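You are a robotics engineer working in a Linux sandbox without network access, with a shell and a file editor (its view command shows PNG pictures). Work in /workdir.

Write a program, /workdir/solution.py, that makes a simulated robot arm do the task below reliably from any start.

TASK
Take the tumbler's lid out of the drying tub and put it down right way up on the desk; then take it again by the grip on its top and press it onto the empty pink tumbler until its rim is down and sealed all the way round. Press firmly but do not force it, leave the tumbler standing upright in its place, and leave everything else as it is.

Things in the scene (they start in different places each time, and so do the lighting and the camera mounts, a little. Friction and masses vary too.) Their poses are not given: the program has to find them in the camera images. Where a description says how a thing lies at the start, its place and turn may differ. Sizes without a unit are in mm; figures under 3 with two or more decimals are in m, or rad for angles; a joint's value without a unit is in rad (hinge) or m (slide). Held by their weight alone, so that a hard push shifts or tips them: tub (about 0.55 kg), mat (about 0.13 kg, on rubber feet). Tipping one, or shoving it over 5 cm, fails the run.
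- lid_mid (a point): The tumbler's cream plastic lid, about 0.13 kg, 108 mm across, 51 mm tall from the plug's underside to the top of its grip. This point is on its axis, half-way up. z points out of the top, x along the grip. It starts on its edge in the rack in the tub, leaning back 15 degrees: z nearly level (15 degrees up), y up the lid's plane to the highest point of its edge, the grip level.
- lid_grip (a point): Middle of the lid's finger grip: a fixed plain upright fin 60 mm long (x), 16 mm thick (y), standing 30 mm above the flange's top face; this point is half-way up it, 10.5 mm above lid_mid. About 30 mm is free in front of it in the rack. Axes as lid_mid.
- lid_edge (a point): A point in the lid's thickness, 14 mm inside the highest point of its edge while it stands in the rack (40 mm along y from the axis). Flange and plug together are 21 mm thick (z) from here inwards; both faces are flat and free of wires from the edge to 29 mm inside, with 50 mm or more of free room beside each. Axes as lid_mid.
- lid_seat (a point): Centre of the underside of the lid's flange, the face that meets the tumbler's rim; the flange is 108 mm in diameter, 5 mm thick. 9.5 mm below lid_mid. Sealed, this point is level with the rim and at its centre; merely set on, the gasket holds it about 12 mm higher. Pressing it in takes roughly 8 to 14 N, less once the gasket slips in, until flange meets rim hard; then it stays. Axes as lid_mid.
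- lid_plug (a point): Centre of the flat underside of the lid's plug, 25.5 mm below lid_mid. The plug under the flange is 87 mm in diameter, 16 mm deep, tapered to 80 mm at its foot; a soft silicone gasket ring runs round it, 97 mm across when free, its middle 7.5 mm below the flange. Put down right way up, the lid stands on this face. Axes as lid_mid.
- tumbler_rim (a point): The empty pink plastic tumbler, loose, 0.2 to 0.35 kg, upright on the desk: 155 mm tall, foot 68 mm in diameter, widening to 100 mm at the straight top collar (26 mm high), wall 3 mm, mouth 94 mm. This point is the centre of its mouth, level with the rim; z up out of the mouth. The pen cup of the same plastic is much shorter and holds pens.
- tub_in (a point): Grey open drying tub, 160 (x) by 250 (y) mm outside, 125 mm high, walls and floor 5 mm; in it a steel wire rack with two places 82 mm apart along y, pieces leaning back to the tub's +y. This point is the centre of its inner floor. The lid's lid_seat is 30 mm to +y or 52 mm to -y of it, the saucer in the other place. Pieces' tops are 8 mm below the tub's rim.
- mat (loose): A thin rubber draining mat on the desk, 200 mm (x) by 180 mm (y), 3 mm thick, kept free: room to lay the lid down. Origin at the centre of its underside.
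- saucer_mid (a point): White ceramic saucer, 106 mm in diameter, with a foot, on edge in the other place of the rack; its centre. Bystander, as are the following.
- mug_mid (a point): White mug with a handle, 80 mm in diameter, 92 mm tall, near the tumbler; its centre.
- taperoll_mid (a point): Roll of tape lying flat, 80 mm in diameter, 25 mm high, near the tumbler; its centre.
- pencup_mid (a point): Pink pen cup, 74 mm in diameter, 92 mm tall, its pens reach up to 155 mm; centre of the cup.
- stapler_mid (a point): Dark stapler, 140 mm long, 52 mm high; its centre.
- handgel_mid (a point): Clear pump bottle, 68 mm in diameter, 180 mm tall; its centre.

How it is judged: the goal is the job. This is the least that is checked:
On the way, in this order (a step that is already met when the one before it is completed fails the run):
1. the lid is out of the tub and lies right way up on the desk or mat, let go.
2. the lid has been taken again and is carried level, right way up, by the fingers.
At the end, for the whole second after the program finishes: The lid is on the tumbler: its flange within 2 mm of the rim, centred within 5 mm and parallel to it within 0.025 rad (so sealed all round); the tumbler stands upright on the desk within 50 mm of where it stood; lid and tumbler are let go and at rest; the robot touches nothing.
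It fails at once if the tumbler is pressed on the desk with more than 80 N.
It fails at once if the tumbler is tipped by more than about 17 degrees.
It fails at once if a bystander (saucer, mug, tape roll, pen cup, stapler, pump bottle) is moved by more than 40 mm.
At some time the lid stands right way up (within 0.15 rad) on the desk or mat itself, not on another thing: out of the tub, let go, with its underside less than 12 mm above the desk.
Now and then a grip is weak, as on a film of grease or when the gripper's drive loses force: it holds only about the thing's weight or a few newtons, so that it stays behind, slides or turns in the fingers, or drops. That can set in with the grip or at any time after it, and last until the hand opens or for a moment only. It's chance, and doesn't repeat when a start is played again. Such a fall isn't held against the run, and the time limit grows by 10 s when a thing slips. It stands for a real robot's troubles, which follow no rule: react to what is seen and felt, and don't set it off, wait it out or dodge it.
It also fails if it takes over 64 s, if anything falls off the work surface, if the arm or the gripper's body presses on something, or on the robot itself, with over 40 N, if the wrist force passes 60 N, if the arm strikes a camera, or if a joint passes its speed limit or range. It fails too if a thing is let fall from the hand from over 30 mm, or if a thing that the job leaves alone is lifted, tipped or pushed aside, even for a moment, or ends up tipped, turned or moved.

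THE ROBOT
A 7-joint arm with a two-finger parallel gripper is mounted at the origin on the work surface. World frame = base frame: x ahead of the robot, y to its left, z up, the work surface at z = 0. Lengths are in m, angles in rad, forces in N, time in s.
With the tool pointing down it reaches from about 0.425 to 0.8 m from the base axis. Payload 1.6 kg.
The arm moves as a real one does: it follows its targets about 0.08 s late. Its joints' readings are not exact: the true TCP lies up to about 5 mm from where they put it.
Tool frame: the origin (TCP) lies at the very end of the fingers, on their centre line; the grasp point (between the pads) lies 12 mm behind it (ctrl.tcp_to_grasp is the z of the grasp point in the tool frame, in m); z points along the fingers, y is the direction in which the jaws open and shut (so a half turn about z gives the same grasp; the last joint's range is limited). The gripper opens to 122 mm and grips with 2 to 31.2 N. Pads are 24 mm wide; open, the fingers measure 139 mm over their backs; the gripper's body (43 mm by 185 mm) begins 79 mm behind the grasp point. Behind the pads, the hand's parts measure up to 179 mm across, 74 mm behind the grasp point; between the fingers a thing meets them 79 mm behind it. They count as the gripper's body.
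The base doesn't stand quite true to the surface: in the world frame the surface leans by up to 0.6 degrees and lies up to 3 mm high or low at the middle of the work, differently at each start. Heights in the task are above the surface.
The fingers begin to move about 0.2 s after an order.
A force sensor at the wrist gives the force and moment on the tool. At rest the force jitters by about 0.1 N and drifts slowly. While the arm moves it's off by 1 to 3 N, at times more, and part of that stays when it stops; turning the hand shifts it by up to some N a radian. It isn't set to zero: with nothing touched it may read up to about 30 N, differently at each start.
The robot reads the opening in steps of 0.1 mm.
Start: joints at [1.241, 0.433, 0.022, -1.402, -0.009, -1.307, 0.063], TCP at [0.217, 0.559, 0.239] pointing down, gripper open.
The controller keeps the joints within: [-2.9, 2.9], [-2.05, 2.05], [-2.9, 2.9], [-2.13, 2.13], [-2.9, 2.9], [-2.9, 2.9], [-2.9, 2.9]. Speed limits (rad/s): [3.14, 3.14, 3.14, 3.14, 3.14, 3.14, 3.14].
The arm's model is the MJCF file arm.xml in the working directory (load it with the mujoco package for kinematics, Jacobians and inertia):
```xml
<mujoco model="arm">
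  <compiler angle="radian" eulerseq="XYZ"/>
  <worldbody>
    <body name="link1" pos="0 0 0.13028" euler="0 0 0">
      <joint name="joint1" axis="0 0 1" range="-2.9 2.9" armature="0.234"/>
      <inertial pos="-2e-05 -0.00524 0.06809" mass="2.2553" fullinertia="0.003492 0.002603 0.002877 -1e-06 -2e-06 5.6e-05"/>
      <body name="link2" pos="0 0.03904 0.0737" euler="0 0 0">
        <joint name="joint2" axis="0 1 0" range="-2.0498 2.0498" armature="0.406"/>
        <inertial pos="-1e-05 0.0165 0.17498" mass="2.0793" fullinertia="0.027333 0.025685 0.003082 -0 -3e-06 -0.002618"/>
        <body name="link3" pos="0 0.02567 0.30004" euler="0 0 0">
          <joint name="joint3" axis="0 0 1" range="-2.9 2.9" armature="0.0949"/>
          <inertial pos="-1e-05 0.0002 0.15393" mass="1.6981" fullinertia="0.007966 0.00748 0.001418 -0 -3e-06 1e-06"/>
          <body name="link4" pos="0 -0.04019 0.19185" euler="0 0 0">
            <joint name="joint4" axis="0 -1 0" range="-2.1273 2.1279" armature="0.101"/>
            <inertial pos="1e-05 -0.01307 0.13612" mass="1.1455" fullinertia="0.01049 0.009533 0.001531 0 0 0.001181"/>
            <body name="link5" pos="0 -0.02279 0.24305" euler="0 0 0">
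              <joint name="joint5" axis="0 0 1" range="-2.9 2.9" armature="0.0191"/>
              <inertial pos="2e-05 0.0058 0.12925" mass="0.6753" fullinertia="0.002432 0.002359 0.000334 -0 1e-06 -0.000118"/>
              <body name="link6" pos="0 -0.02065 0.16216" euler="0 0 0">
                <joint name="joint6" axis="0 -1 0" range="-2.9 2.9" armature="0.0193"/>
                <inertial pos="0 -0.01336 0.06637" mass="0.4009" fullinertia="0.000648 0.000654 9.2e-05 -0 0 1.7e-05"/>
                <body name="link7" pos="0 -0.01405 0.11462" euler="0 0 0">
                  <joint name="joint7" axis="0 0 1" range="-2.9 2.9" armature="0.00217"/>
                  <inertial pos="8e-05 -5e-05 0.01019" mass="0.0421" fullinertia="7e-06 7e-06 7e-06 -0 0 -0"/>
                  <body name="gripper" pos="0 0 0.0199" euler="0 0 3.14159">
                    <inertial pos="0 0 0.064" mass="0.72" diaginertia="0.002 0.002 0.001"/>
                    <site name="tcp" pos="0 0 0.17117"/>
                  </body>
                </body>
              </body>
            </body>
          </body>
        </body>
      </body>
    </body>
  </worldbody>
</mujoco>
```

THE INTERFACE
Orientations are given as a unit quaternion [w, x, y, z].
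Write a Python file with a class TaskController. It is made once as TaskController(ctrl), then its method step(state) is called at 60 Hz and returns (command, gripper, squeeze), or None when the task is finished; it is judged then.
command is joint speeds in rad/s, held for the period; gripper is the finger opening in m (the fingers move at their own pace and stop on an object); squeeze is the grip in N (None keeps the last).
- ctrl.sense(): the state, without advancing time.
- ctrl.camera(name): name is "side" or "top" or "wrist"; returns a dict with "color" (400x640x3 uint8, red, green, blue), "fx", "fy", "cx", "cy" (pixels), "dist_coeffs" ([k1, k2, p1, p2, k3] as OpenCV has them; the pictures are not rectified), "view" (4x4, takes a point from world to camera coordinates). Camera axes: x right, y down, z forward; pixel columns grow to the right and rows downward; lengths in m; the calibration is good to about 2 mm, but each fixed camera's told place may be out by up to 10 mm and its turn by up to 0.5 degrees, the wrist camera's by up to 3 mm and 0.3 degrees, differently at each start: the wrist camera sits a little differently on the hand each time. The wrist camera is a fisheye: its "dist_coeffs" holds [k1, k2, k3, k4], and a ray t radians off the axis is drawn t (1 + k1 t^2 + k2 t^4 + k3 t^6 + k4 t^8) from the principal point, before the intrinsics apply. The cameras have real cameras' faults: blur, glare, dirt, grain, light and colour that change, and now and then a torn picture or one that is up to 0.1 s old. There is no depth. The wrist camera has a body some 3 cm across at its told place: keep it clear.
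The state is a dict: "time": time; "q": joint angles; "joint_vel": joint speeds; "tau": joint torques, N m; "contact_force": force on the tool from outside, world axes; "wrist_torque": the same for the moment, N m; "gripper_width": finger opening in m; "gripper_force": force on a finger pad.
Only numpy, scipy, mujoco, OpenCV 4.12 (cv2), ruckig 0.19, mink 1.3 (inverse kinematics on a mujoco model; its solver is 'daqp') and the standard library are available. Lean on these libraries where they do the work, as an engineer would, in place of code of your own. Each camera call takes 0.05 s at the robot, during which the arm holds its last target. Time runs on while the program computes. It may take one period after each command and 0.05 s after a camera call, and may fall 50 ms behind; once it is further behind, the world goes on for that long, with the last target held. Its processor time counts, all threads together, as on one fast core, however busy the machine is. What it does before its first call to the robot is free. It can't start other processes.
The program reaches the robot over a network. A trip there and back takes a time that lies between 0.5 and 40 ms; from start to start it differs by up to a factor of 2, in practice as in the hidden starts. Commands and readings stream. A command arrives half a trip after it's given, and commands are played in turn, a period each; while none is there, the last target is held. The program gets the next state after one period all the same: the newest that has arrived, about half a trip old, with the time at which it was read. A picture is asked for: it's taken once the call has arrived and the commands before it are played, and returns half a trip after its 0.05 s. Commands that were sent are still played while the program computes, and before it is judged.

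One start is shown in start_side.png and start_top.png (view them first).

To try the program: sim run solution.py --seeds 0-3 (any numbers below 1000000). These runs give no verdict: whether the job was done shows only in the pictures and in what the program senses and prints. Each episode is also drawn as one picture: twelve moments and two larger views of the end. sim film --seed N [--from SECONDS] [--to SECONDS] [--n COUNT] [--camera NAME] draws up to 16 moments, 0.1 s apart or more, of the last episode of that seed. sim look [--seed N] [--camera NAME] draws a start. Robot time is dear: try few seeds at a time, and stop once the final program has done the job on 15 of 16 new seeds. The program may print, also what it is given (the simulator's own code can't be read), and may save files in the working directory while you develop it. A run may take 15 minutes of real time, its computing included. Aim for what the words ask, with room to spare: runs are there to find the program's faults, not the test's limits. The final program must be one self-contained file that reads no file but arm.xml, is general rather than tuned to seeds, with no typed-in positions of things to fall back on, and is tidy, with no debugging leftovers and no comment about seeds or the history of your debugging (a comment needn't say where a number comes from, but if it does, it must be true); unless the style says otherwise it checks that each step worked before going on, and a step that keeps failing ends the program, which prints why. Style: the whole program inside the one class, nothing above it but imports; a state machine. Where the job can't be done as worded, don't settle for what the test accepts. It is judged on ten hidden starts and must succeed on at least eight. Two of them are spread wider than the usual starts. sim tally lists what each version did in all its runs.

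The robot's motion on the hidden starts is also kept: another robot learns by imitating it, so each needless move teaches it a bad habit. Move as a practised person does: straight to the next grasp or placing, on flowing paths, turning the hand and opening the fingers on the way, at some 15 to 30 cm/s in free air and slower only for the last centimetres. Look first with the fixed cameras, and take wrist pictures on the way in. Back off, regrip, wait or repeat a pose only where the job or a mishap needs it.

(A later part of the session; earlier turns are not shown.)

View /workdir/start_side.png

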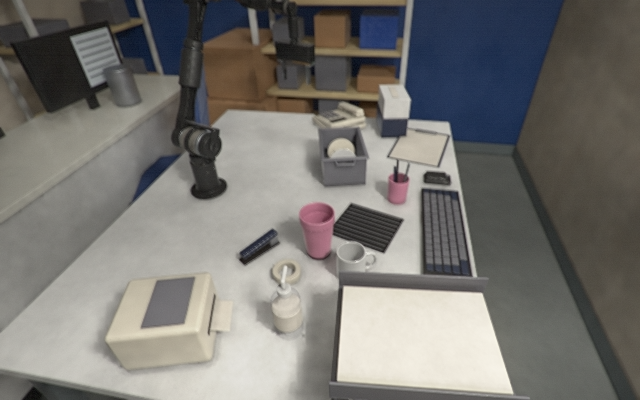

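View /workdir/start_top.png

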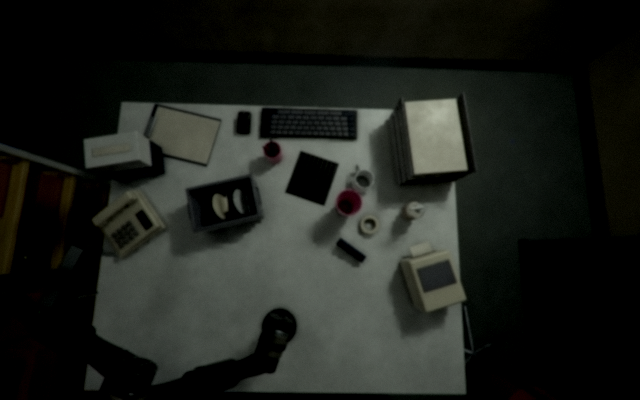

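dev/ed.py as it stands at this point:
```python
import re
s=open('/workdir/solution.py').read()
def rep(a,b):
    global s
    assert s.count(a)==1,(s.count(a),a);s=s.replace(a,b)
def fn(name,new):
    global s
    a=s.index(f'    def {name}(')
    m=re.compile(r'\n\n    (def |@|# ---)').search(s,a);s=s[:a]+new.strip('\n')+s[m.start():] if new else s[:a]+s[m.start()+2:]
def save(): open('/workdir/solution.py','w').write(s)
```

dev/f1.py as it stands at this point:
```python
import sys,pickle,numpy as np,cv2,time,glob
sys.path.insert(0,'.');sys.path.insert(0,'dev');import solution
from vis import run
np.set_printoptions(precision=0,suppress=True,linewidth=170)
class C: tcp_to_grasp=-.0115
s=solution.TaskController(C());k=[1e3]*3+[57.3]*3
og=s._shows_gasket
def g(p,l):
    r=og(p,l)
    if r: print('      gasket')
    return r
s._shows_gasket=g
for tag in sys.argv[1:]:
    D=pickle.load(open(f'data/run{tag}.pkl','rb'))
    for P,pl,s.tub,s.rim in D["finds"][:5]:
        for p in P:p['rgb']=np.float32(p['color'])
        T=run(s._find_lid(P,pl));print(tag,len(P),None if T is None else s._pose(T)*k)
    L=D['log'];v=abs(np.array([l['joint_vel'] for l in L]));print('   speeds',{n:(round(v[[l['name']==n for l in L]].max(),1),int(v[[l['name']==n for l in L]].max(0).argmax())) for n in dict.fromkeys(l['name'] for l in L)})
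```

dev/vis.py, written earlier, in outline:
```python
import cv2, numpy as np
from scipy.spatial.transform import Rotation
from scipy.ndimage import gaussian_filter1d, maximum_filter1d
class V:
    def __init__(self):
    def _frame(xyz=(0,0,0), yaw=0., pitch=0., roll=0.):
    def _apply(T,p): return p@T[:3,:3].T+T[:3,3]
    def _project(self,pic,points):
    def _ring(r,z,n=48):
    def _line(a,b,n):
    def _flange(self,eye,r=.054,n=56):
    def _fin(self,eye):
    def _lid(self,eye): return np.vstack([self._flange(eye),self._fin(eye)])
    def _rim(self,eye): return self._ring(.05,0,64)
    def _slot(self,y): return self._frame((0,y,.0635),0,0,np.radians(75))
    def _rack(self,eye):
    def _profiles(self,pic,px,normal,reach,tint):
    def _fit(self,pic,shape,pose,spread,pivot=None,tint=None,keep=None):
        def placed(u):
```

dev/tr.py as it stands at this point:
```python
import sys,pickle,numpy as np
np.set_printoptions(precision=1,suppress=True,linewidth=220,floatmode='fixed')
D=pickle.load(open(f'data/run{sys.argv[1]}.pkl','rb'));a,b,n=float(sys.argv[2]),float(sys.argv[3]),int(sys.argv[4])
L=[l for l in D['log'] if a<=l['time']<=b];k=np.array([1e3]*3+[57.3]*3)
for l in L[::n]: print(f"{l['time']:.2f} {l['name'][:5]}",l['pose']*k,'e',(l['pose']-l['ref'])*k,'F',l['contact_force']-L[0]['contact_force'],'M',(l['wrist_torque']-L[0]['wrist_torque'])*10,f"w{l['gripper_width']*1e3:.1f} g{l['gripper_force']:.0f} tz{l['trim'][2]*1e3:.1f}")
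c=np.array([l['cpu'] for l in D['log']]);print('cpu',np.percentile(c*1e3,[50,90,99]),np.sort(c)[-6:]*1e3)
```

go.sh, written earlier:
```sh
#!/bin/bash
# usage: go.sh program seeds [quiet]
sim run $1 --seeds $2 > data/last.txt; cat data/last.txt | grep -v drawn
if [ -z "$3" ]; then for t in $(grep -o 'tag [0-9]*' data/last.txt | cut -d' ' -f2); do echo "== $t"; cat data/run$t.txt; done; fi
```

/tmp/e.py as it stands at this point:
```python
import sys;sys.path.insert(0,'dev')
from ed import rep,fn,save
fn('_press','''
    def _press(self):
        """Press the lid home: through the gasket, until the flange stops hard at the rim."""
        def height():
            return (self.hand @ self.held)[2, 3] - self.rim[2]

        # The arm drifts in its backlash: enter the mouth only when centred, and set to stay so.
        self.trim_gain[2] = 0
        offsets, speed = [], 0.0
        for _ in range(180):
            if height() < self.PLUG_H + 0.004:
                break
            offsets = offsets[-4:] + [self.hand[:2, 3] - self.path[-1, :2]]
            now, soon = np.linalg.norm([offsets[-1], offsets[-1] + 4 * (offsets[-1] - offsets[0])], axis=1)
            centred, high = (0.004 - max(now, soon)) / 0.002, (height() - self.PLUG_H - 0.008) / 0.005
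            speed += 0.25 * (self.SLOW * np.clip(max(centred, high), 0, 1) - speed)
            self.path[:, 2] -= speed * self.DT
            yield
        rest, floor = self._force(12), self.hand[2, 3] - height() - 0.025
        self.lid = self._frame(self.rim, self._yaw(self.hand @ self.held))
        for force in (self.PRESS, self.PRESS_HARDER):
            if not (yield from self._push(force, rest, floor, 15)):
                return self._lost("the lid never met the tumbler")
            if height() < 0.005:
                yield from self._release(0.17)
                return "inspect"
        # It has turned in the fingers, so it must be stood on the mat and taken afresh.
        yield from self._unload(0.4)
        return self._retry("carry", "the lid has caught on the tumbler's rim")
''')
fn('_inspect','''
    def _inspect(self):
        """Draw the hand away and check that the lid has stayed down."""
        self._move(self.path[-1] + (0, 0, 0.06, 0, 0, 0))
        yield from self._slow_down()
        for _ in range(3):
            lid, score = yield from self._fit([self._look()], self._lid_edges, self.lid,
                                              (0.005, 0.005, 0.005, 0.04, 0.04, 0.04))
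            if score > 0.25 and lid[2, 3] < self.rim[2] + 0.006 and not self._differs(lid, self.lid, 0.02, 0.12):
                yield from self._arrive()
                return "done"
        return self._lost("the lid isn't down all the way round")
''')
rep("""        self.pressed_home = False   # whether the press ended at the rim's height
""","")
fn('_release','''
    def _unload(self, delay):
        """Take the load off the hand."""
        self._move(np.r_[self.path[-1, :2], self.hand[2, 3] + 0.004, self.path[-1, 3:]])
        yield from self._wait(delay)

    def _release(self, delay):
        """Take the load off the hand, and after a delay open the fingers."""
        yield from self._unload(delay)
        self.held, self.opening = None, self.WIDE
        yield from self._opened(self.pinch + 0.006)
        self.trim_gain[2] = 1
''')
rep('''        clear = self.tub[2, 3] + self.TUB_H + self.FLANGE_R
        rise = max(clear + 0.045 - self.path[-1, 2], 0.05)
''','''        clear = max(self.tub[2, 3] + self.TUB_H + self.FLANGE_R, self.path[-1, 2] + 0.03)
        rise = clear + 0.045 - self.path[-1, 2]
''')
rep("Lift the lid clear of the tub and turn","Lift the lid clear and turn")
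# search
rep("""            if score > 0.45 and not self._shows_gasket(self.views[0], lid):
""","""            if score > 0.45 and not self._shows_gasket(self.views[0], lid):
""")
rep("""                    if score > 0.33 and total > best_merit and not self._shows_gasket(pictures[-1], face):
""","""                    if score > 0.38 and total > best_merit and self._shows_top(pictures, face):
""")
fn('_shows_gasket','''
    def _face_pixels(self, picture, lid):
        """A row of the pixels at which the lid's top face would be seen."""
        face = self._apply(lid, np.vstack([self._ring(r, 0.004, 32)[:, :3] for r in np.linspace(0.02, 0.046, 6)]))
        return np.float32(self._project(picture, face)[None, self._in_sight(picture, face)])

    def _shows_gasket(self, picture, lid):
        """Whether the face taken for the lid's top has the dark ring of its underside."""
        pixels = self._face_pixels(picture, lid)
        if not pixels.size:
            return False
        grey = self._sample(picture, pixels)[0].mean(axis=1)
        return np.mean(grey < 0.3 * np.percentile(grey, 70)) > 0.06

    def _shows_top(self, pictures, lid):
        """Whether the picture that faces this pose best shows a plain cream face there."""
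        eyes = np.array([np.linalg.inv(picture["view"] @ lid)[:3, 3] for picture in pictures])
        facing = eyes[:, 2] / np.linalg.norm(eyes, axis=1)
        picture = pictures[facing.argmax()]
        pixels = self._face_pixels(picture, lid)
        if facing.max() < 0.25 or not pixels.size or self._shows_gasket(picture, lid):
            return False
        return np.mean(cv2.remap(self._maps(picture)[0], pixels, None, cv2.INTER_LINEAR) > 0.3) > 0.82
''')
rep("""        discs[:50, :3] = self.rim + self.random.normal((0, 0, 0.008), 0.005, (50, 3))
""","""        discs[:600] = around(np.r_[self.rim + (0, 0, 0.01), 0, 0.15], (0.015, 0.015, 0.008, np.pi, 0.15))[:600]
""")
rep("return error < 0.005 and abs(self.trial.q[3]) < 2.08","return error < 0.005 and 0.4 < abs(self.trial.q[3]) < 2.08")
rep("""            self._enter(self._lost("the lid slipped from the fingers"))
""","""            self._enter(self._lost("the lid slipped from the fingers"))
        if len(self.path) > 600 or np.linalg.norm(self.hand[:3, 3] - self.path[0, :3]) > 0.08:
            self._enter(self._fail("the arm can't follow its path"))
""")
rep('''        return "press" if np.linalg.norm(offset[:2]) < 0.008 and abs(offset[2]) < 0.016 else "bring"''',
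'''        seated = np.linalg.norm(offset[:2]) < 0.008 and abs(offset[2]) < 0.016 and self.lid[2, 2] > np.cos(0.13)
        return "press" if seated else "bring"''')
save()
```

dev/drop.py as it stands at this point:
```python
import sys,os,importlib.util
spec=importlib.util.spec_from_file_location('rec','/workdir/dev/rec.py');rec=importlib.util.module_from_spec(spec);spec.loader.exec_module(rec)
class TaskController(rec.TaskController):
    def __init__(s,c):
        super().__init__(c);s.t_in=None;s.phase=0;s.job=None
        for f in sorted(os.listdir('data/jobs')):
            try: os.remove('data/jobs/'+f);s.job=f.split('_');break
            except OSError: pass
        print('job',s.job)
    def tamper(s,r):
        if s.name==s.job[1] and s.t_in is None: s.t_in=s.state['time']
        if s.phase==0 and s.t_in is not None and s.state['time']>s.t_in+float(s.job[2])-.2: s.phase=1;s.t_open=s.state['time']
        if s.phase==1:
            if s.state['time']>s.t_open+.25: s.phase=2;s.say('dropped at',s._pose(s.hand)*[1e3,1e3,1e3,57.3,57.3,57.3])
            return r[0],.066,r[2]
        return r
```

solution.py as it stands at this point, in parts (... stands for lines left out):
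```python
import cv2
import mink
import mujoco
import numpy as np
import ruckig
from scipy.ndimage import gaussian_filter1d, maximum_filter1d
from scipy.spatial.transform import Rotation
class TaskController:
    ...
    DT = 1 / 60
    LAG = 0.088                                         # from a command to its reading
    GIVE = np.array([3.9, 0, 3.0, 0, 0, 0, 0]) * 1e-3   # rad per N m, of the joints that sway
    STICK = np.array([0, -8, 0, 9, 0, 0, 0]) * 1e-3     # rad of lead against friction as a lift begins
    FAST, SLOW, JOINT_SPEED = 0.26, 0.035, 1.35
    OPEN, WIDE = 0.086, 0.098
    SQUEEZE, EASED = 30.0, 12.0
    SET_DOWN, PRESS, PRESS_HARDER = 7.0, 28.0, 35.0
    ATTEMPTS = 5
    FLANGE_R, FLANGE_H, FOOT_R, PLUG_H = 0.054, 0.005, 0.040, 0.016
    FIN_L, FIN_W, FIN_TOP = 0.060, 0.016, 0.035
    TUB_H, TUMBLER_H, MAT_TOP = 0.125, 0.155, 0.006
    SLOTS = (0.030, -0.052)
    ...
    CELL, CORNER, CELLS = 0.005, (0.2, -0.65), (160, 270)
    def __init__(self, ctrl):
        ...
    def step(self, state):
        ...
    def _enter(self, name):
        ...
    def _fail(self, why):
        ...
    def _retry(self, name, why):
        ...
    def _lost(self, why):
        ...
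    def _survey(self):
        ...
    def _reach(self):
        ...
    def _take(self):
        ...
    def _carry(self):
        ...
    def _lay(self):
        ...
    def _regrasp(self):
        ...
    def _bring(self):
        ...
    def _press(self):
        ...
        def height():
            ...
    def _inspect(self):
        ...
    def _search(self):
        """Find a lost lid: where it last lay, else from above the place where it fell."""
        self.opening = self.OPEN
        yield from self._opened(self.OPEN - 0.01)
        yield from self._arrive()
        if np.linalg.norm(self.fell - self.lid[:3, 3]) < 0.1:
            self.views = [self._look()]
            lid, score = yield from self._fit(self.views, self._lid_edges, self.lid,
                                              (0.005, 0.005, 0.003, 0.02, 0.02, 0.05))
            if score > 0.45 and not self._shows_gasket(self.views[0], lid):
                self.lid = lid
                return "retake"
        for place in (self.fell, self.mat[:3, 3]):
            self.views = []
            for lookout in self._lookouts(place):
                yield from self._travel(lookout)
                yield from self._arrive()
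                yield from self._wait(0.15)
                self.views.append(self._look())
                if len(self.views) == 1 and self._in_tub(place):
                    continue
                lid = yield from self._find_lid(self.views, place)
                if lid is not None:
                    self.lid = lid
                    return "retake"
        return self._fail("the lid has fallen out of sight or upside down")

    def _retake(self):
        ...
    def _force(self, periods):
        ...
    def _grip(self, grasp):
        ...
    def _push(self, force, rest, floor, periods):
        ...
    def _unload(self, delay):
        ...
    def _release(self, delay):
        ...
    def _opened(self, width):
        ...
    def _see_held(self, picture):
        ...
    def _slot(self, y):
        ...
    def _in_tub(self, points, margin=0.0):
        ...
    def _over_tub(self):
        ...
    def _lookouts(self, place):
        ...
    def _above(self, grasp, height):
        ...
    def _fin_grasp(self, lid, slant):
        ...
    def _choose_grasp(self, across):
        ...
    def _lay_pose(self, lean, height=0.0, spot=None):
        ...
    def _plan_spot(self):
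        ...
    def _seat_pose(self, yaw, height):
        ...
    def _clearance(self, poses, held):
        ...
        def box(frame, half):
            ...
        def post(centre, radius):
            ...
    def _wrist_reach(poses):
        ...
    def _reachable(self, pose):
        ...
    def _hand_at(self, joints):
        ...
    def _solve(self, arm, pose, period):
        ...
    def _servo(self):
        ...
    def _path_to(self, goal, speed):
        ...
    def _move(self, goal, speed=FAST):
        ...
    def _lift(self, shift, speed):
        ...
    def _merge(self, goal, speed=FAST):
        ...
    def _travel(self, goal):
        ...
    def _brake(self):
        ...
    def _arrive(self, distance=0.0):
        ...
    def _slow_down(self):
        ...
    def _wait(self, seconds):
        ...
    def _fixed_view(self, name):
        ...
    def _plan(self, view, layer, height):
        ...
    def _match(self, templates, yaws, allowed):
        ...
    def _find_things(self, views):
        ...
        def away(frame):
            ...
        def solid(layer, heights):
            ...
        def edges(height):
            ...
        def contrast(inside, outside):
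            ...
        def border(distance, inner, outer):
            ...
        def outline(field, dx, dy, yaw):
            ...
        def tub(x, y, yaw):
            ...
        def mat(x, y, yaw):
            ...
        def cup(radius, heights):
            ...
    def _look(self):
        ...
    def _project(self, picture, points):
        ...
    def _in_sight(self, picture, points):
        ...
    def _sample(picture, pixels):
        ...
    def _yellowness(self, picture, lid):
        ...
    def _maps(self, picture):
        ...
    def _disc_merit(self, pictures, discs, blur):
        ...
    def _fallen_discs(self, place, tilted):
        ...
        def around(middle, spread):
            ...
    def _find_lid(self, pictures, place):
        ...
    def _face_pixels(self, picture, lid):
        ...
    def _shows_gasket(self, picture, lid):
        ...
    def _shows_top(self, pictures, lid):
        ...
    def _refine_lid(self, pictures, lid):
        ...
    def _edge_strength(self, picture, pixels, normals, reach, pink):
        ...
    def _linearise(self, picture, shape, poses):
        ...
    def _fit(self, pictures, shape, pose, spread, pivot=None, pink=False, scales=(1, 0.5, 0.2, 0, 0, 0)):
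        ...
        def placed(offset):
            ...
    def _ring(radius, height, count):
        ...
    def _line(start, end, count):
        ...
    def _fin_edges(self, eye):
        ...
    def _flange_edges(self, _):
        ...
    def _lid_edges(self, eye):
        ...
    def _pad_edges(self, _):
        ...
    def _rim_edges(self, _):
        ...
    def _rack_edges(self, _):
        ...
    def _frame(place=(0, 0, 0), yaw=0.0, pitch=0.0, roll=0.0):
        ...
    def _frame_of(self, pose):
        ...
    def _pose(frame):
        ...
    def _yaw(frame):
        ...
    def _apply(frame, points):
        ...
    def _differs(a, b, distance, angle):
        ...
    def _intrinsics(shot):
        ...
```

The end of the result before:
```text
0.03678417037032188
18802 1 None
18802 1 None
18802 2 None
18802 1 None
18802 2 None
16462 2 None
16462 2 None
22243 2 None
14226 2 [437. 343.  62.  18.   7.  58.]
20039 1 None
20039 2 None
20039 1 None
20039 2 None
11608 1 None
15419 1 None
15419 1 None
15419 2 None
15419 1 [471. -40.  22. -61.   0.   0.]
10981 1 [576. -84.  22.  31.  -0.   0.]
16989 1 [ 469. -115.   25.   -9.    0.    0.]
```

```bash
cd /workdir && cat > /tmp/e.py <<'E'
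import sys;sys.path.insert(0,'dev')
from ed import rep,fn,save
fn('_shows_top','''
    def _shows_top(self, picture, lid):
        """Whether the picture faces this pose and shows a plain cream face there."""
        eye, pixels = np.linalg.inv(picture["view"] @ lid)[:3, 3], self._face_pixels(picture, lid)
        if eye[2] < 0.25 * np.linalg.norm(eye) or not pixels.size or self._shows_gasket(picture, lid):
            return False
        return np.mean(cv2.remap(self._maps(picture)[0], pixels, None, cv2.INTER_LINEAR) > 0.3) > 0.82
''')
rep("self._shows_top(pictures, face):","any(self._shows_top(p, face) for p in pictures):")
save()
E
python /tmp/e.py;python dev/f1.py 16462 22243 14226 20039 11608 15419 10981 16989| grep -v -e speeds -e gasket
cat > /tmp/y.py <<'E'
import sys,pickle,numpy as np
sys.path.insert(0,'.');sys.path.insert(0,'dev');import solution
from vis import run
np.set_printoptions(precision=1,suppress=True,linewidth=170)
class C: tcp_to_grasp=-.0115
s=solution.TaskController(C());k=[1e3]*3+[57.3]*3
D=pickle.load(open('data/run18802.pkl','rb'));P,pl,s.tub,s.rim=D['finds'][0]
for p in P:p['rgb']=np.float32(p['color'])
o=s._refine_lid
def r(P,l):
    x=yield from o(P,l);print('  ',s._pose(l)*k,'->',s._pose(x[0])*k,round(x[1],2),s._shows_top(P[-1],x[0]),s._disc_merit(P,np.r_[s._pose(l)[:4],s._pose(l)[5]][None],1));return x
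s._refine_lid=r
for _ in range(3): print(run(s._find_lid(P,pl)) is not None)
for sp in((.005,.005,.003,.02,.02,.05),(.006,.006,.006,.15,.15,.05)):
    T,sc=run(s._fit(P,s._lid_edges,s._frame(s.rim+(0,0,.008),.03),sp));print(s._pose(T)*k,sc)
E
python /tmp/y.py
```

```text
16462 2 [464. 332.  53. -13.  -0.  39.]
16462 2 [441. 340.  52. -14.   6.  35.]
22243 2 [490. 328.  50. -43.   8.  31.]
14226 2 [437. 343.  62.  18.   7.  58.]
20039 1 None
20039 2 None
20039 1 None
20039 2 None
11608 1 None
15419 1 None
15419 1 None
15419 2 None
15419 1 [471. -40.  22. -61.   0.   0.]
10981 1 [576. -84.  22.  31.  -0.   0.]
16989 1 [ 469. -115.   25.   -9.    0.    0.]
   [ 645.6 -160.3   22.7    0.     0.     0. ] -> [ 646.7 -155.1   29.6    2.7   -0.     0.1] 0.48 False [0.7]
   [ 588.5 -332.7  156.7  169.3    0.     1.3] -> [ 590.1 -332.3  155.   130.3    0.9    1. ] 0.15 True [0.7]
   [ 591.7 -323.6  156.7  164.4    0.    20. ] -> [ 588.6 -320.1  158.6  167.2    7.2   23.2] 0.26 True [0.7]
False
   [ 588.4 -334.7  164.1 -145.3    0.     7.5] -> [ 588.1 -332.5  163.6 -155.     0.5   11. ] 0.16 True [0.7]
   [ 645.6 -161.1   23.2    0.     0.     0. ] -> [ 646.4 -155.5   29.8    2.3   -0.     0.1] 0.49 False [0.7]
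   [ 590.7 -331.4  147.9   38.5    0.    10.3] -> [ 592.  -331.6  147.9  108.4   -8.5    3.4] 0.22 True [0.7]
False
   [ 645.4 -162.4   24.6    0.     0.     0. ] -> [ 646.5 -156.3   31.4    2.7   -0.    -0. ] 0.49 False [0.7]
   [ 584.2 -311.6  169.5   17.4    0.     5.6] -> [ 584.1 -312.3  169.9    6.6    1.    10.2] 0.38 True [0.7]
   [ 588.6 -333.1  160.6  170.2    0.     4.8] -> [ 589.  -331.8  160.3  159.9    2.8    7.3] 0.15 True [0.7]
False
[ 584.6 -312.3  172.7    2.8    0.     1.8] 0.2903809320267239
[ 584.  -312.2  166.4    4.8   -1.4   17.1] 0.42715739985719914
```

```bash
cd /workdir && cat > /tmp/e.py <<'E'
import sys;sys.path.insert(0,'dev')
from ed import rep,fn,save
rep("""        discs[:600] = around(np.r_[self.rim + (0, 0, 0.01), 0, 0.15], (0.015, 0.015, 0.008, np.pi, 0.15))[:600]
""","""        discs[:50, :3] = self.rim + self.random.normal((0, 0, 0.008), 0.005, (50, 3))
""")
rep("""            lid, score = yield from self._fit(self.views, self._lid_edges, self.lid,
                                              (0.005, 0.005, 0.003, 0.02, 0.02, 0.05))
            if score > 0.45 and not self._shows_gasket(self.views[0], lid):
                self.lid = lid
                return "retake"
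""","""            for spread in ((0.005, 0.005, 0.003, 0.02, 0.02, 0.05), (0.007, 0.007, 0.008, 0.15, 0.15, 0.05)):
                lid, score = yield from self._fit(self.views, self._lid_edges, self.lid, spread)
                if not self._shows_gasket(self.views[0], lid) and (
                        score > 0.45 or score > 0.36 and self._shows_top(self.views[0], lid)):
                    self.lid = lid
                    return "retake"
""")
save()
E
python /tmp/e.py; cat > dev/cock.py <<'E'
import sys,os,importlib.util,numpy as np
spec=importlib.util.spec_from_file_location('rec','/workdir/dev/rec.py');rec=importlib.util.module_from_spec(spec);spec.loader.exec_module(rec)
class TaskController(rec.TaskController):
    def _seat_pose(s,yaw,h):
        p=super()._seat_pose(yaw,h)
        return p+(0,.010*(s.visits['press']==0),0,0,0,0)
E
echo "# gate" >> dev/rec.py; dev/go.sh dev/rec.py 214 | grep -v -e _edges -e yellow;  dev/go.sh dev/cock.py 204-205 | cut -c1-170; sim tally | tail -3
```

```text
seed 214: ran (29.17 s, 0.23 s of it while the program computed)
  peaks (forces smoothed over 0.04 s; joint_speed as a share of its limit): {'wrist_N': 32.91, 'joint_speed': 0.44}
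  printed:
    16.5 s: the lid has caught on the tumbler's rim
    19.0 s: the lid has moved in the fingers
    Done: the lid is sealed.
    tag 18802 t 27.875
1 run
== 18802
0.00 -> survey 
0.55 -> reach 
2.90 -> take 
4.42 -> carry 
7.70 -> lay (array([ 582.9, -143.1,   21.4,   10. ,    0. ,    0. ]), 0.0, array([23.1]))
10.63 -> regrasp 
11.70 -> bring 
13.87 -> press 
16.48 -> carry 
18.88 -> lay (array([ 620. , -100. ,   21.4,    0. ,    0. ,    0. ]), 0.0, array([41.9]))
21.22 -> regrasp 
22.27 -> bring 
24.52 -> press 
27.07 -> inspect 
27.88 -> done 
seed 204: ran (29.93 s, 0.26 s of it while the program computed)
  peaks (forces smoothed over 0.04 s; joint_speed as a share of its limit): {'wrist_N': 34.03, 'joint_speed': 0.49}
  printed:
    17.0 s: the lid has caught on the tumbler's rim
    19.4 s: the lid has moved in the fingers
    Done: the lid is sealed.
    tag 19683 t 28.6333
seed 205: ran (28.27 s, 0.27 s of it while the program computed)
  peaks (forces smoothed over 0.04 s; joint_speed as a share of its limit): {'wrist_N': 33.68, 'joint_speed': 0.42}
  printed:
    15.8 s: the lid has caught on the tumbler's rim
    18.3 s: the lid has moved in the fingers
    Done: the lid is sealed.
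    tag 15098 t 26.9667
2 run
== 19683
0.00 -> survey 
   0.57 pic5 _pad_edges 0.84 [214.6 560.9 248.   68.8  -0.2   0.3] hand: 
0.57 -> reach 
   3.13 pic6 _rack_edges 0.63 [467.4 238.3  -0.8 -19.9   0.    0. ] hand: 
   3.22 pic7 _rack_edges 0.64 [467.3 238.3  -0.9 -19.9   0.    0. ] hand: 
   3.22 pic7 _fin_edges 0.13 [477.4 266.   62.4 -19.9   0.   75. ] hand: 
   yellow -0.041
   3.22 pic7 _fin_edges 0.61 [449.8 189.2  62.1 -19.9   0.   75. ] hand: 
   yellow 0.088
3.22 -> take 
4.88 -> carry 
7.42 -> lay (array([456.7, -51.2,  21.1, -60. ,   0. ,   0. ]), 0.4, array([26.8]))
   7.50 pic8 _lid_edges 0.55 [450.1 -52.9  59.  -59.8  -0.1  23.1] hand: [-19.6   0.3  -8.4  90.1  -0.   62.9]
   7.53 pic8 _lid_edges 0.63 [450.5 -52.9  55.7 -59.8  -0.2  19.5] hand: [-22.    0.5 -10.6  89.9  -0.1  59.3]
10.35 -> regrasp 
   10.43 pic9 _lid_edges 0.68 [460.8 -47.5  22.6 -60.7   0.2  -0.3] hand: [-10.9  -3.7 -57.3  89.8   0.2   1.2]
11.42 -> bring 
   13.40 pic10 _rim_edges 0.42 [ 540.2 -218.7  155.3    0.     0.     0. ] hand: 
   13.48 pic11 _rim_edges 0.42 [ 540.2 -218.7  155.4    0.     0.     0. ] hand: 
   13.52 pic11 _lid_edges 0.54 [ 526.4 -177.1  203.1   25.1    0.1    0.2] hand: [  0.1   0.4 -19.9  89.7   0.    0.2]
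   13.55 pic11 _lid_edges 0.55 [ 526.1 -176.7  201.4   24.3    0.2    2. ] hand: [ -0.5   0.2 -21.6  88.9   0.1   2. ]
14.10 -> press 
17.02 -> carry 
19.27 -> lay (array([456.7, -51.2,  21.1,  30. ,   0. ,   0. ]), 0.0, array([30.]))
   19.35 pic12 _lid_edges 0.46 [453.6 -45.4  43.9  30.5   0.2   0.5] hand: [ -4.2   0.8 -19.8  90.2  -0.1   0.3]
   19.38 pic12 _lid_edges 0.61 [453.4 -44.7  45.8  31.    0.6  14.1] hand: [ -4.9   1.  -17.8  90.7   0.2  13.8]
22.25 -> regrasp 
   22.33 pic13 _lid_edges 0.63 [456.2 -51.7  22.3  28.8   0.2   0.9] hand: [  1.   -1.1 -52.3  89.5   0.5   1. ]
23.28 -> bring 
   24.78 pic14 _rim_edges 0.41 [ 534.7 -219.   155.5    0.     0.     0. ] hand: 
   24.87 pic15 _rim_edges 0.41 [ 534.7 -218.9  155.3    0.     0.     0. ] hand: 
   24.90 pic15 _lid_edges 0.54 [ 519.2 -182.6  204.3   26.2    0.     0.1] hand: [ -0.1   0.5 -19.9  90.    0.    0.2]
   24.93 pic15 _lid_edges 0.57 [ 518.6 -182.1  201.8   27.1    0.     2.9] hand: [ -0.9   0.2 -22.4  90.9   0.    3.1]
25.53 -> press 
27.83 -> inspect 
   28.57 pic16 _lid_edges 0.54 [ 535.8 -218.8  154.9   27.4    1.3    2.6] hand: [  0.4   3.2 -82.2  90.7   1.3   2.7]
28.63 -> done 
== 15098
0.00 -> survey 
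   0.59 pic5 _pad_edges 0.85 [215.6 563.2 249.8  68.6  -0.1   0.4] hand: 
0.59 -> reach 
   3.02 pic6 _rack_edges 0.60 [559.9 278.5  -2.9 -11.1   0.    0. ] hand: 
   3.11 pic7 _rack_edges 0.61 [559.8 278.4  -2.6 -11.1   0.    0. ] hand: 
   3.11 pic7 _fin_edges 0.25 [565.8 307.7  60.8 -11.1   0.   75. ] hand: 
   yellow 0.0
   3.11 pic7 _fin_edges 0.50 [550.  227.3  60.5 -11.1   0.   75. ] hand: 
   yellow 0.085
3.11 -> take 
4.79 -> carry 
7.51 -> lay (array([593.2, -54.4,  19.4, -10. ,   0. ,   0. ]), 0.0, array([28.6]))
   7.59 pic8 _lid_edges 0.30 [594.3 -52.   36.8  -9.6   0.6  -0.2] hand: [-22.9  -0.5 -17.5  90.8   0.1  50.9]
   7.62 pic8 _lid_edges 0.56 [594.7 -57.2  42.6  -9.    1.7 -11.6] hand: [-15.2   0.8 -17.7  91.9   0.4  39.5]
9.71 -> regrasp 
   9.79 pic9 _lid_edges 0.65 [590.9 -65.2  19.9 -11.1   0.1   1. ] hand: [  5.5   2.4 -66.1  89.5   0.1   2.5]
10.86 -> bring 
   12.32 pic10 _rim_edges 0.47 [ 600.3 -274.3  154.7    0.     0.     0. ] hand: 
   12.41 pic11 _rim_edges 0.47 [ 600.3 -274.4  154.4    0.     0.     0. ] hand: 
   12.44 pic11 _lid_edges 0.49 [ 603.7 -219.   207.     4.1   -0.4    0. ] hand: [ -0.5   0.2 -19.3  90.1   0.    0.2]
   12.47 pic11 _lid_edges 0.53 [ 603.4 -218.3  204.5    4.2   -0.3    2.9] hand: [ -1.2  -0.1 -21.8  90.2   0.2   3. ]
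13.09 -> press 
15.78 -> carry 
18.16 -> lay (array([620. , -45. ,  19.4,   0. ,   0. ,   0. ]), 0.0, array([45.1]))
   18.24 pic12 _lid_edges 0.45 [621.7 -28.7  40.7   0.9   0.1   0.8] hand: [ -6.1   0.2 -20.2  90.2   0.    0.2]
   18.27 pic12 _lid_edges 0.65 [621.2 -28.4  44.9  -0.6  -0.2  17.7] hand: [ -6.4  -0.3 -16.   88.6  -0.3  17.2]
20.61 -> regrasp 
   20.69 pic13 _lid_edges 0.65 [622.5 -45.4  20.   -0.3   0.1   0.7] hand: [ -0.7   3.2 -49.9  88.3   0.2   4. ]
21.66 -> bring 
   23.18 pic14 _rim_edges 0.43 [ 599.8 -274.8  154.4    0.     0.     0. ] hand: 
   23.27 pic15 _rim_edges 0.43 [ 599.9 -274.4  154.4    0.     0.     0. ] hand: 
   23.30 pic15 _lid_edges 0.56 [ 604.9 -227.8  203.5   -5.1   -0.     0.3] hand: [ -1.4   0.1 -19.9  90.3   0.1   0.2]
   23.33 pic15 _lid_edges 0.61 [ 604.7 -227.2  201.9   -5.5    0.3    2.2] hand: [ -2.   -0.1 -21.6  89.9   0.4   2.1]
23.95 -> press 
26.17 -> inspect 
   26.90 pic16 _lid_edges 0.49 [ 600.5 -274.6  153.    -5.1    0.5    2.3] hand: [ -1.5   1.7 -82.1  90.5   0.4   2.2]
26.97 -> done 
version 12, dev/rec.py: 1 runs, on seeds 214; peak wrist force 33 N, highest fall 0 mm, largest shift of a thing to be left alone 16 mm
version 13, dev/cock.py: 2 runs, on seeds 204-205; peak wrist force 34 N, highest fall 1 mm, largest shift of a thing to be left alone 5 mm
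The program as it stands hasn't run.
```

```bash
cd /workdir && grep -A40 -m1 'bring' data/run18802.txt | cut -c1-170; python dev/tr.py 18802 13.8 17.0 9; cat > /tmp/z.py <<'E'
import sys,pickle,numpy as np,cv2
sys.path.insert(0,'.');import solution
class C: tcp_to_grasp=-.0115
s=solution.TaskController(C());o=[]
for tag in ('18802','15098'):
  D=pickle.load(open(f'data/run{tag}.pkl','rb'))
  for f in [f for f in D['fits'] if f[1]=='_rim_edges'][1::2]:
    p=dict(D['pics'][f[0]][3],view=f[6]);im=cv2.resize(p['color'][100:220,260:410,::-1],None,fx=6,fy=6,interpolation=cv2.INTER_CUBIC)
    for T,c in ((f[3],(0,255,0)),(f[2],(255,0,0))):
      for u in s._project(p,s._apply(T,s._rim_edges(0)[:,:3])): cv2.circle(im,tuple(((u-(260,100)+.5)*6).astype(int)),2,c,-1)
    print(tag,f[2][:3,3],f[3][:3,3]);o.append(im)
cv2.imwrite('m.png',np.vstack([np.hstack(o[:2]),np.hstack(o[2:4])]))
E
python /tmp/z.py
```

View /workdir/m.png

```text
11.70 -> bring 
   13.20 pic10 _rim_edges 0.28 [ 585.8 -317.8  152.2    0.     0.     0. ] hand: 
   13.28 pic11 _rim_edges 0.29 [ 585.8 -317.7  152.1    0.     0.     0. ] hand: 
   13.32 pic11 _lid_edges 0.46 [ 589.8 -285.5  205.2    1.9   -0.4    0.1] hand: [ -0.1  -0.1 -18.4  89.7  -0.    0.1]
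   13.35 pic11 _lid_edges 0.51 [ 589.9 -284.6  201.9    2.1   -0.7    3.5] hand: [ -0.9   0.  -21.7  89.9  -0.3   3.6]
13.87 -> press 
16.48 -> carry 
18.88 -> lay (array([ 620. , -100. ,   21.4,    0. ,    0. ,    0. ]), 0.0, array([41.9]))
   18.97 pic12 _lid_edges 0.47 [618.7 -88.1  40.6   0.7   0.3   0.8] hand: [ -3.8   0.2 -20.2  90.   -0.1   0.2]
   19.00 pic12 _lid_edges 0.53 [618.5 -87.4  42.2  -0.6   0.2  13.3] hand: [ -4.6   0.  -18.6  88.8  -0.2  12.7]
21.22 -> regrasp 
   21.30 pic13 _lid_edges 0.58 [619.4 -99.5  22.2  -0.5   0.1   0.6] hand: [ -0.5   0.7 -51.7  88.2   0.    1.9]
22.27 -> bring 
   23.78 pic14 _rim_edges 0.31 [ 574.8 -309.6  151.2    0.     0.     0. ] hand: 
   23.88 pic15 _rim_edges 0.30 [ 574.8 -309.4  151.2    0.     0.     0. ] hand: 
   23.91 pic15 _lid_edges 0.46 [ 592.8 -272.6  201.3   -9.1   -0.1    0.2] hand: [  1.7  -0.1 -19.7  89.6  -0.    0.1]
   23.94 pic15 _lid_edges 0.50 [ 593.2 -271.9  198.1   -7.6   -0.1    3.8] hand: [  1.    0.2 -22.9  91.   -0.1   3.6]
24.52 -> press 
27.07 -> inspect 
   27.81 pic16 _lid_edges 0.37 [ 574.1 -311.3  153.9   -8.5    0.2    3.8] hand: [  9.   -1.  -79.6  90.2   0.    3.4]
27.88 -> done 
13.80 bring [ 585.9 -307.6  208.0  -88.0   -0.0   -0.3] e [-0.5  4.6  2.1 -0.1  0.1 -0.2] F [0.0 0.0 0.0] M [0.0 0.0 0.0] w59.8 g30 tz-2.2
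13.95 press [ 585.7 -317.0  202.9  -88.1   -0.1   -0.1] e [-0.3  0.1  2.1 -0.2 -0.0 -0.0] F [ 0.1  0.0 -0.3] M [ 0.3 -0.3 -0.1] w59.8 g30 tz-2.1
14.10 press [ 585.7 -322.4  199.2  -88.3   -0.2    0.1] e [-0.2 -4.7  3.7 -0.4 -0.1  0.2] F [ 0.1 -0.0 -0.4] M [ 0.2 -0.3  0.0] w59.8 g30 tz-2.1
14.25 press [ 584.8 -323.3  194.6  -88.3   -0.2    0.1] e [-1.1 -5.7  2.9 -0.5 -0.2  0.2] F [ 0.1  0.0 -0.9] M [ 0.4 -0.3  0.0] w59.8 g30 tz-2.1
14.40 press [ 583.0 -319.2  190.9  -88.1    0.0   -0.4] e [-2.9 -1.5 -0.2 -0.2  0.1 -0.4] F [-0.0  0.5 -0.5] M [ 0.5  0.2 -0.1] w59.8 g30 tz-2.1
14.55 press [ 586.4 -315.4  190.3  -87.6   -0.1   -0.2] e [ 0.6  2.2  1.6  0.2 -0.0 -0.1] F [-0.3  1.0  0.5] M [ 0.4 -0.3 -0.1] w59.8 g30 tz-2.1
14.70 press [ 588.9 -311.9  188.9  -87.2   -0.1    0.1] e [3.0 5.7 5.5 0.7 0.0 0.1] F [-0.3  1.6  8.5] M [6.4 1.5 0.5] w59.8 g30 tz-2.1
14.85 press [ 588.6 -315.2  186.8  -87.3   -0.3    0.2] e [ 2.8  2.4  8.6  0.5 -0.3  0.3] F [-1.0  0.4 12.7] M [5.1 1.7 0.6] w59.8 g30 tz-2.1
15.00 press [ 589.3 -317.0  185.1  -87.4   -0.5    0.5] e [ 3.4  0.7 12.2  0.4 -0.4  0.5] F [-1.3  0.8 16.9] M [5.2 1.2 0.7] w59.8 g30 tz-2.1
15.15 press [ 590.0 -318.7  182.5  -87.6   -0.7    0.7] e [ 4.1 -1.0 14.8  0.3 -0.6  0.7] F [-0.5  0.1 19.8] M [ 3.9 -1.9  0.5] w59.8 g30 tz-2.1
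15.30 press [ 589.7 -320.8  181.7  -87.6   -0.8    0.7] e [ 3.8 -3.1 17.9  0.2 -0.7  0.7] F [-2.4  1.0 23.4] M [5.9 0.6 0.9] w59.8 g30 tz-2.1
15.45 press [ 589.8 -320.9  181.6  -87.7   -0.8    0.7] e [ 4.0 -3.2 19.7  0.2 -0.7  0.7] F [-2.6  1.7 26.3] M [6.4 1.0 0.9] w59.8 g30 tz-2.1
15.60 press [ 589.7 -320.8  181.6  -87.7   -0.8    0.6] e [ 3.8 -3.1 20.2  0.2 -0.7  0.7] F [-2.0  1.0 26.4] M [ 5.6 -0.8  1.0] w59.8 g30 tz-2.1
15.75 press [ 589.4 -320.8  181.5  -87.7   -0.8    0.5] e [ 3.5 -3.1 24.2  0.2 -0.7  0.6] F [-2.0  0.9 29.1] M [ 5.2 -3.0  0.9] w59.8 g30 tz-2.1
15.90 press [ 588.7 -321.3  181.1  -87.8   -0.7    0.5] e [ 2.8 -3.6 25.8  0.1 -0.6  0.6] F [-2.1  1.9 33.7] M [ 7.1 -3.0  1.2] w59.8 g30 tz-2.1
16.05 press [ 588.5 -321.2  181.1  -87.9   -0.7    0.6] e [ 2.6 -3.5 26.3 -0.0 -0.6  0.6] F [-1.9  1.8 33.7] M [ 6.1 -3.9  1.2] w59.8 g30 tz-2.1
16.20 press [ 588.3 -321.2  181.1  -87.9   -0.6    0.5] e [ 2.4 -3.5 24.4 -0.1 -0.5  0.6] F [-1.7  1.3 33.4] M [ 5.6 -5.0  1.2] w59.8 g30 tz-2.1
16.35 press [ 586.8 -320.8  180.9  -88.4   -0.5    0.2] e [ 0.9 -3.1 11.7 -0.6 -0.4  0.3] F [ 2.2 -2.0 22.1] M [-2.7 -6.4 -0.1] w59.8 g30 tz-2.1
16.50 carry [ 581.5 -319.0  181.0  -88.4    0.3   -0.8] e [-4.4 -1.4 -1.5 -0.5  0.4 -0.8] F [ 4.8 -1.8 12.7] M [ -4.6 -11.1   0.1] w59.8 g30 tz-2.4
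16.65 carry [ 575.4 -314.5  183.3  -88.7    1.4   -1.7] e [-10.5   3.2  -6.9  -0.9   1.5  -1.7] F [ 0.7 -0.5  0.4] M [-1.0 -0.8  0.0] w59.8 g30 tz-2.4
16.80 carry [ 576.1 -312.1  192.0  -88.6    1.5   -1.8] e [ -9.8   5.6 -17.7  -0.7   1.6  -1.8] F [ 0.1 -0.6 -2.4] M [ 0.5 -0.5 -0.1] w59.8 g30 tz-1.9
16.95 carry [ 580.2 -309.8  220.5  -88.2    1.2   -1.3] e [ -5.9   6.6 -16.3  -0.3   1.3  -1.2] F [ 0.5 -0.2  0.1] M [-0.0 -0.7  0.0] w59.8 g30 tz-1.8
cpu [0.0 1.4 7.4] [ 11.3  11.5  12.3  13.0  13.1 307.0]
18802 [ 0.59  -0.33   0.155] [ 0.58577452 -0.31765041  0.15210933]
18802 [ 0.58577452 -0.31765041  0.15210933] [ 0.57484648 -0.30944179  0.15116949]
15098 [ 0.605 -0.275  0.155] [ 0.60029293 -0.27438418  0.15444072]
15098 [ 0.60029293 -0.27438418  0.15444072] [ 0.59994728 -0.27444213  0.15439298]
```

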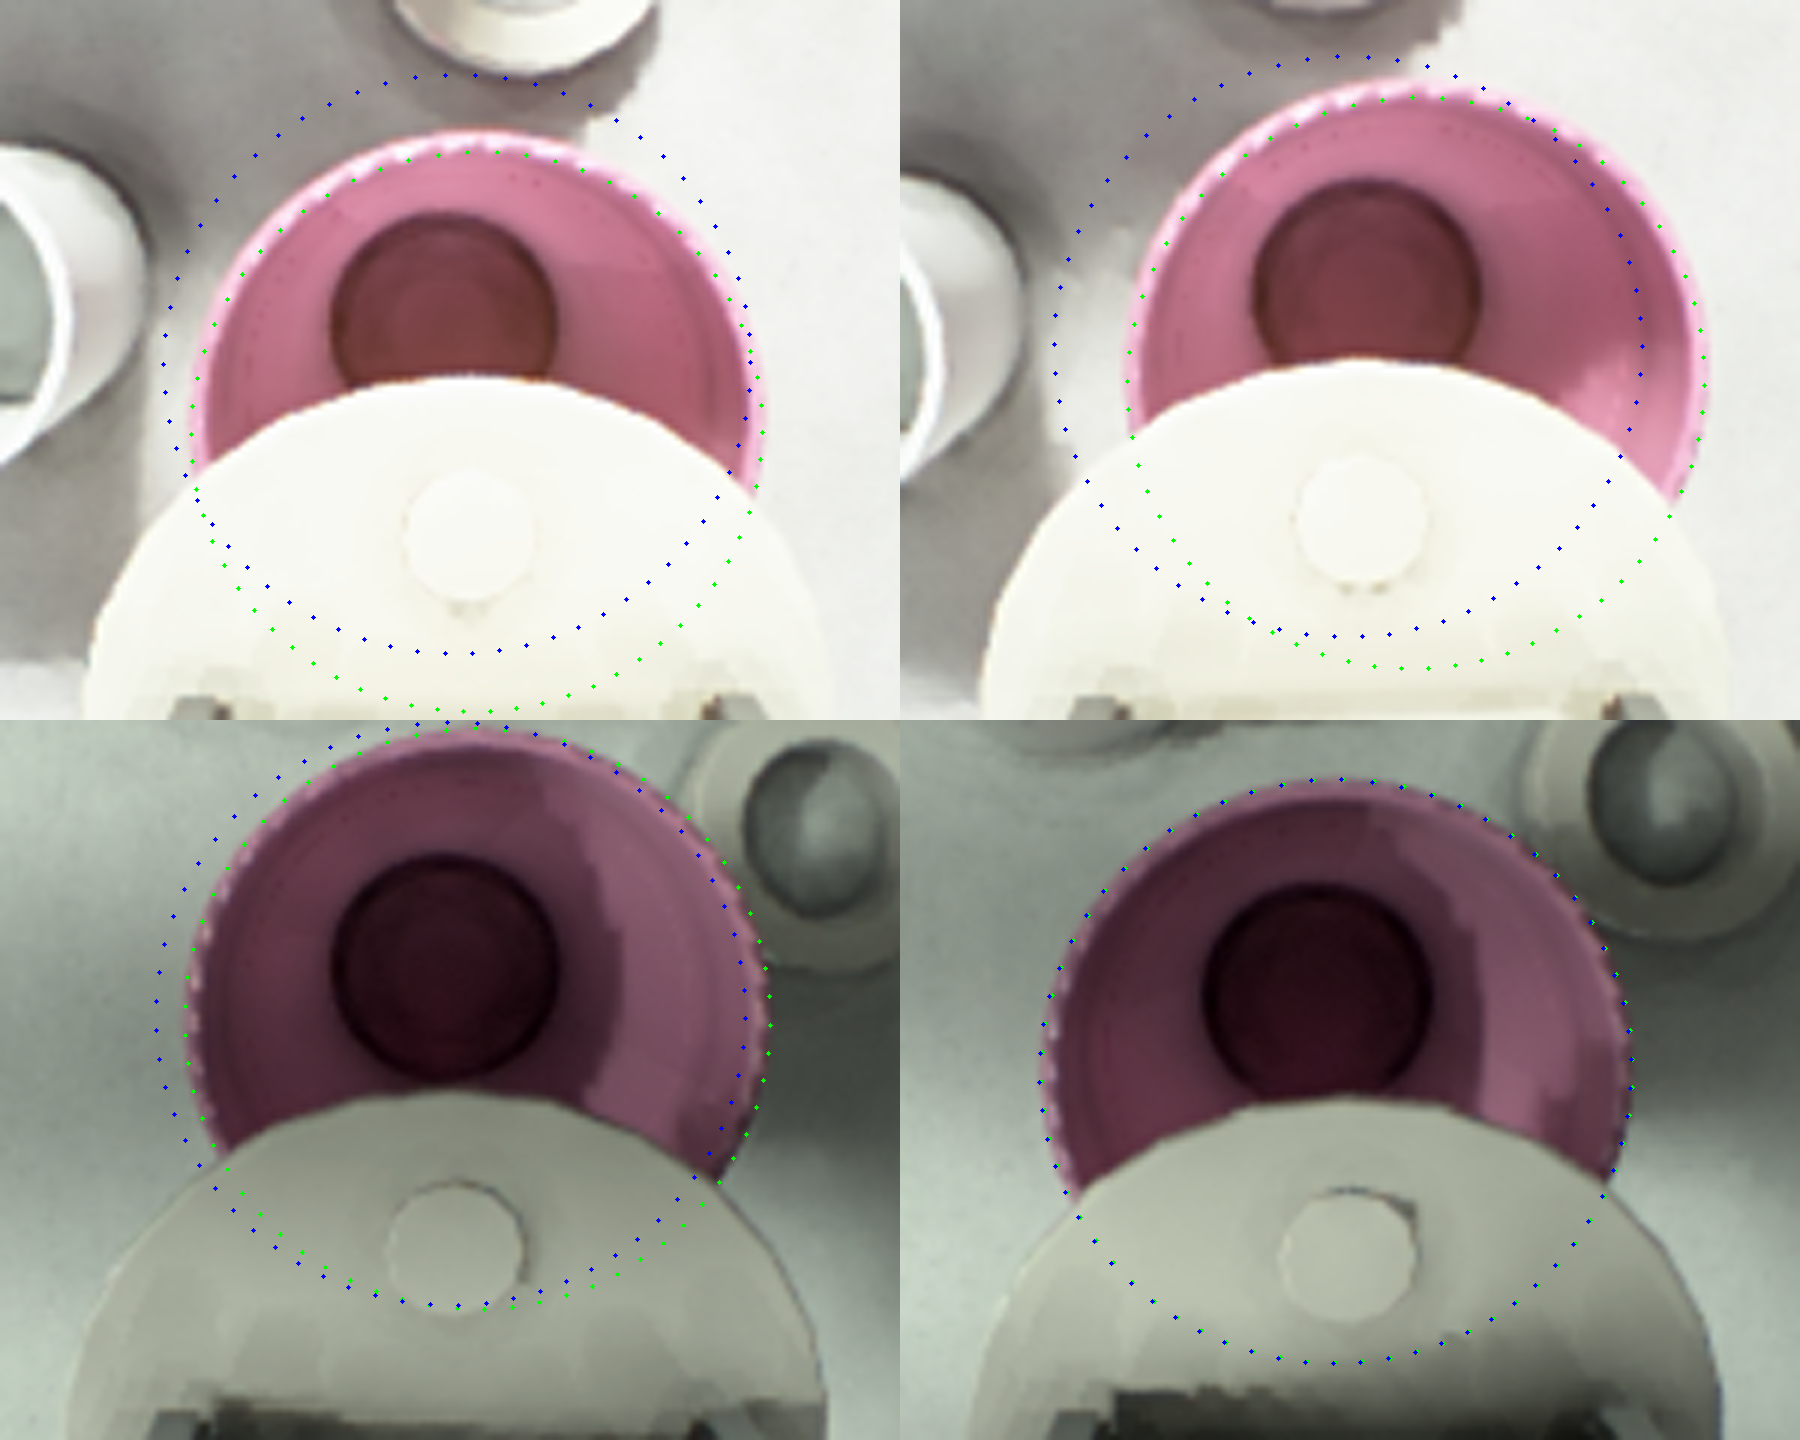

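```bash
cd /workdir && cat > /tmp/z.py <<'E'
import sys,pickle,numpy as np,cv2,glob
sys.path.insert(0,'.');import solution
np.set_printoptions(linewidth=200,precision=1,suppress=True)
class C: tcp_to_grasp=-.0115
s=solution.TaskController(C());o=[]
for fn in glob.glob('data/run*.pkl')+glob.glob('data/old/run*.pkl'):
  try: D=pickle.load(open(fn,'rb'))
  except Exception: continue
  F=[f for f in D.get('fits',[]) if f[1]=='_rim_edges' and len(f)>9]
  if not F: continue
  f=F[min(1,len(F)-1)];p=dict(D['pics'][f[0]][3],view=f[6],hand=f[5],opening=f[9])
  o.append((fn[-9:-4],p,f[2],f[3],f[4]))
  if '18802' in fn:
    p=dict(p,rgb=np.float32(p['color']))
    for a in (-90,-60,-30,0):
        r=np.arange(43,56)*1e-3;a=np.radians(a);pts=s._apply(f[3],np.c_[r*np.cos(a),r*np.sin(a),0*r]);print(s._sample(p,s._project(p,pts)[None])[0].T.astype(int))
  L=[l for l in D['log'] if l['name'] in('press','inspect')]
  if L and 'old' not in fn:
    F=np.array([l['contact_force'][2] for l in L]);F-=F[0];i=np.argmax(F>4);j=np.argmax([l['name']=='inspect' for l in L])
    k=[k for k in range(len(L)) if F[k]>24][-1]
    print(fn,'trim change',(L[k]['trim']-L[i]['trim'])*[1e3,1e3,1e3,57,57,57],'swing till open',(L[j-2]['pose']-L[k-6]['pose'])[:2]*1e3)
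pickle.dump(o,open('/tmp/rims.pkl','wb'));print(len(o))
E
python /tmp/z.py
```

```text
data/run7776.pkl trim change [-2.9  2.2  0.  -0.8  1.4 -0.2] swing till open [-0.9  1. ]
data/run15499.pkl trim change [-2.8  2.1  0.  -0.2  0.8 -0.3] swing till open [-3.1  0.9]
data/run22109.pkl trim change [-3.1  9.1  0.   0.1  1.7 -0.5] swing till open [-2.8  3.6]
data/run28607.pkl trim change [-2.   1.7  0.  -0.2  0.7 -0.6] swing till open [-1.2  1.2]
data/run19979.pkl trim change [-2.5  5.6  0.   0.4  1.7 -0.3] swing till open [-0.9  3.4]
data/run10981.pkl trim change [-1.9  2.7  0.  -0.9  0.9 -0.5] swing till open [-0.6  1.3]
data/run16986.pkl trim change [-1.5  1.7  0.   0.1  0.8 -0.1] swing till open [-1.1  0.8]
data/run14905.pkl trim change [-0.1  4.2  0.   0.2  0.9  0. ] swing till open [0.4 1.2]
data/run16989.pkl trim change [-3.   1.1  0.   0.3  0.9 -0.3] swing till open [-3.   1.2]
data/run22243.pkl trim change [-2.7  1.6  0.   0.2  0.2 -0.6] swing till open [-0.5  0.3]
data/run15098.pkl trim change [-1.6  3.8  0.5  0.2  1.  -0.6] swing till open [-0.8  1.1]
data/run14226.pkl trim change [-2.1  1.6  0.  -0.5  0.9 -0.4] swing till open [-0.4  1.2]
data/run10405.pkl trim change [-0.2  4.   0.   0.2  0.8 -0.4] swing till open [-1.4  2.1]
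data/run15419.pkl trim change [-1.9  5.6  0.  -0.5  1.  -0.5] swing till open [-4.   2.8]
data/run21436.pkl trim change [-4.4  0.4  0.  -0.6  1.2 -0.2] swing till open [-3.   1.7]
data/run19683.pkl trim change [-3.8 -0.1 -0.3  0.2  0.7 -0.4] swing till open [-1.7  1.1]
[[213 213 213 215 214 211 223 250 250 242 179 142 131]
 [135 134 135 137 135 134 158 219 233 200 131 118 115]
 [161 160 160 162 162 164 187 237 245 210 129 113 113]]
[[216 217 216 215 214 210 217 239 249 218 166 150 151]
 [139 141 138 137 136 136 155 199 219 176 137 138 143]
 [164 167 165 164 162 162 181 220 233 187 138 134 138]]
[[188 186 182 178 184 223 248 247 229 206 196 190 180]
 [112 112 109 106 114 160 204 208 200 194 193 189 178]
 [134 133 129 128 137 184 224 225 207 190 184 180 170]]
[[171 172 176 193 227 242 239 236 232 230 229 228 223]
 [102 103 105 123 166 192 205 222 231 231 230 228 222]
 [116 117 121 147 193 215 217 222 226 225 224 222 214]]
data/run18802.pkl trim change [ 0.4  9.9 -0.5 -0.1  1.4 -0.8] swing till open [-1.6  3. ]
data/run8416.pkl trim change [-2.8  0.6  0.  -0.3  0.7 -0.4] swing till open [-1.3  0.9]
38
```

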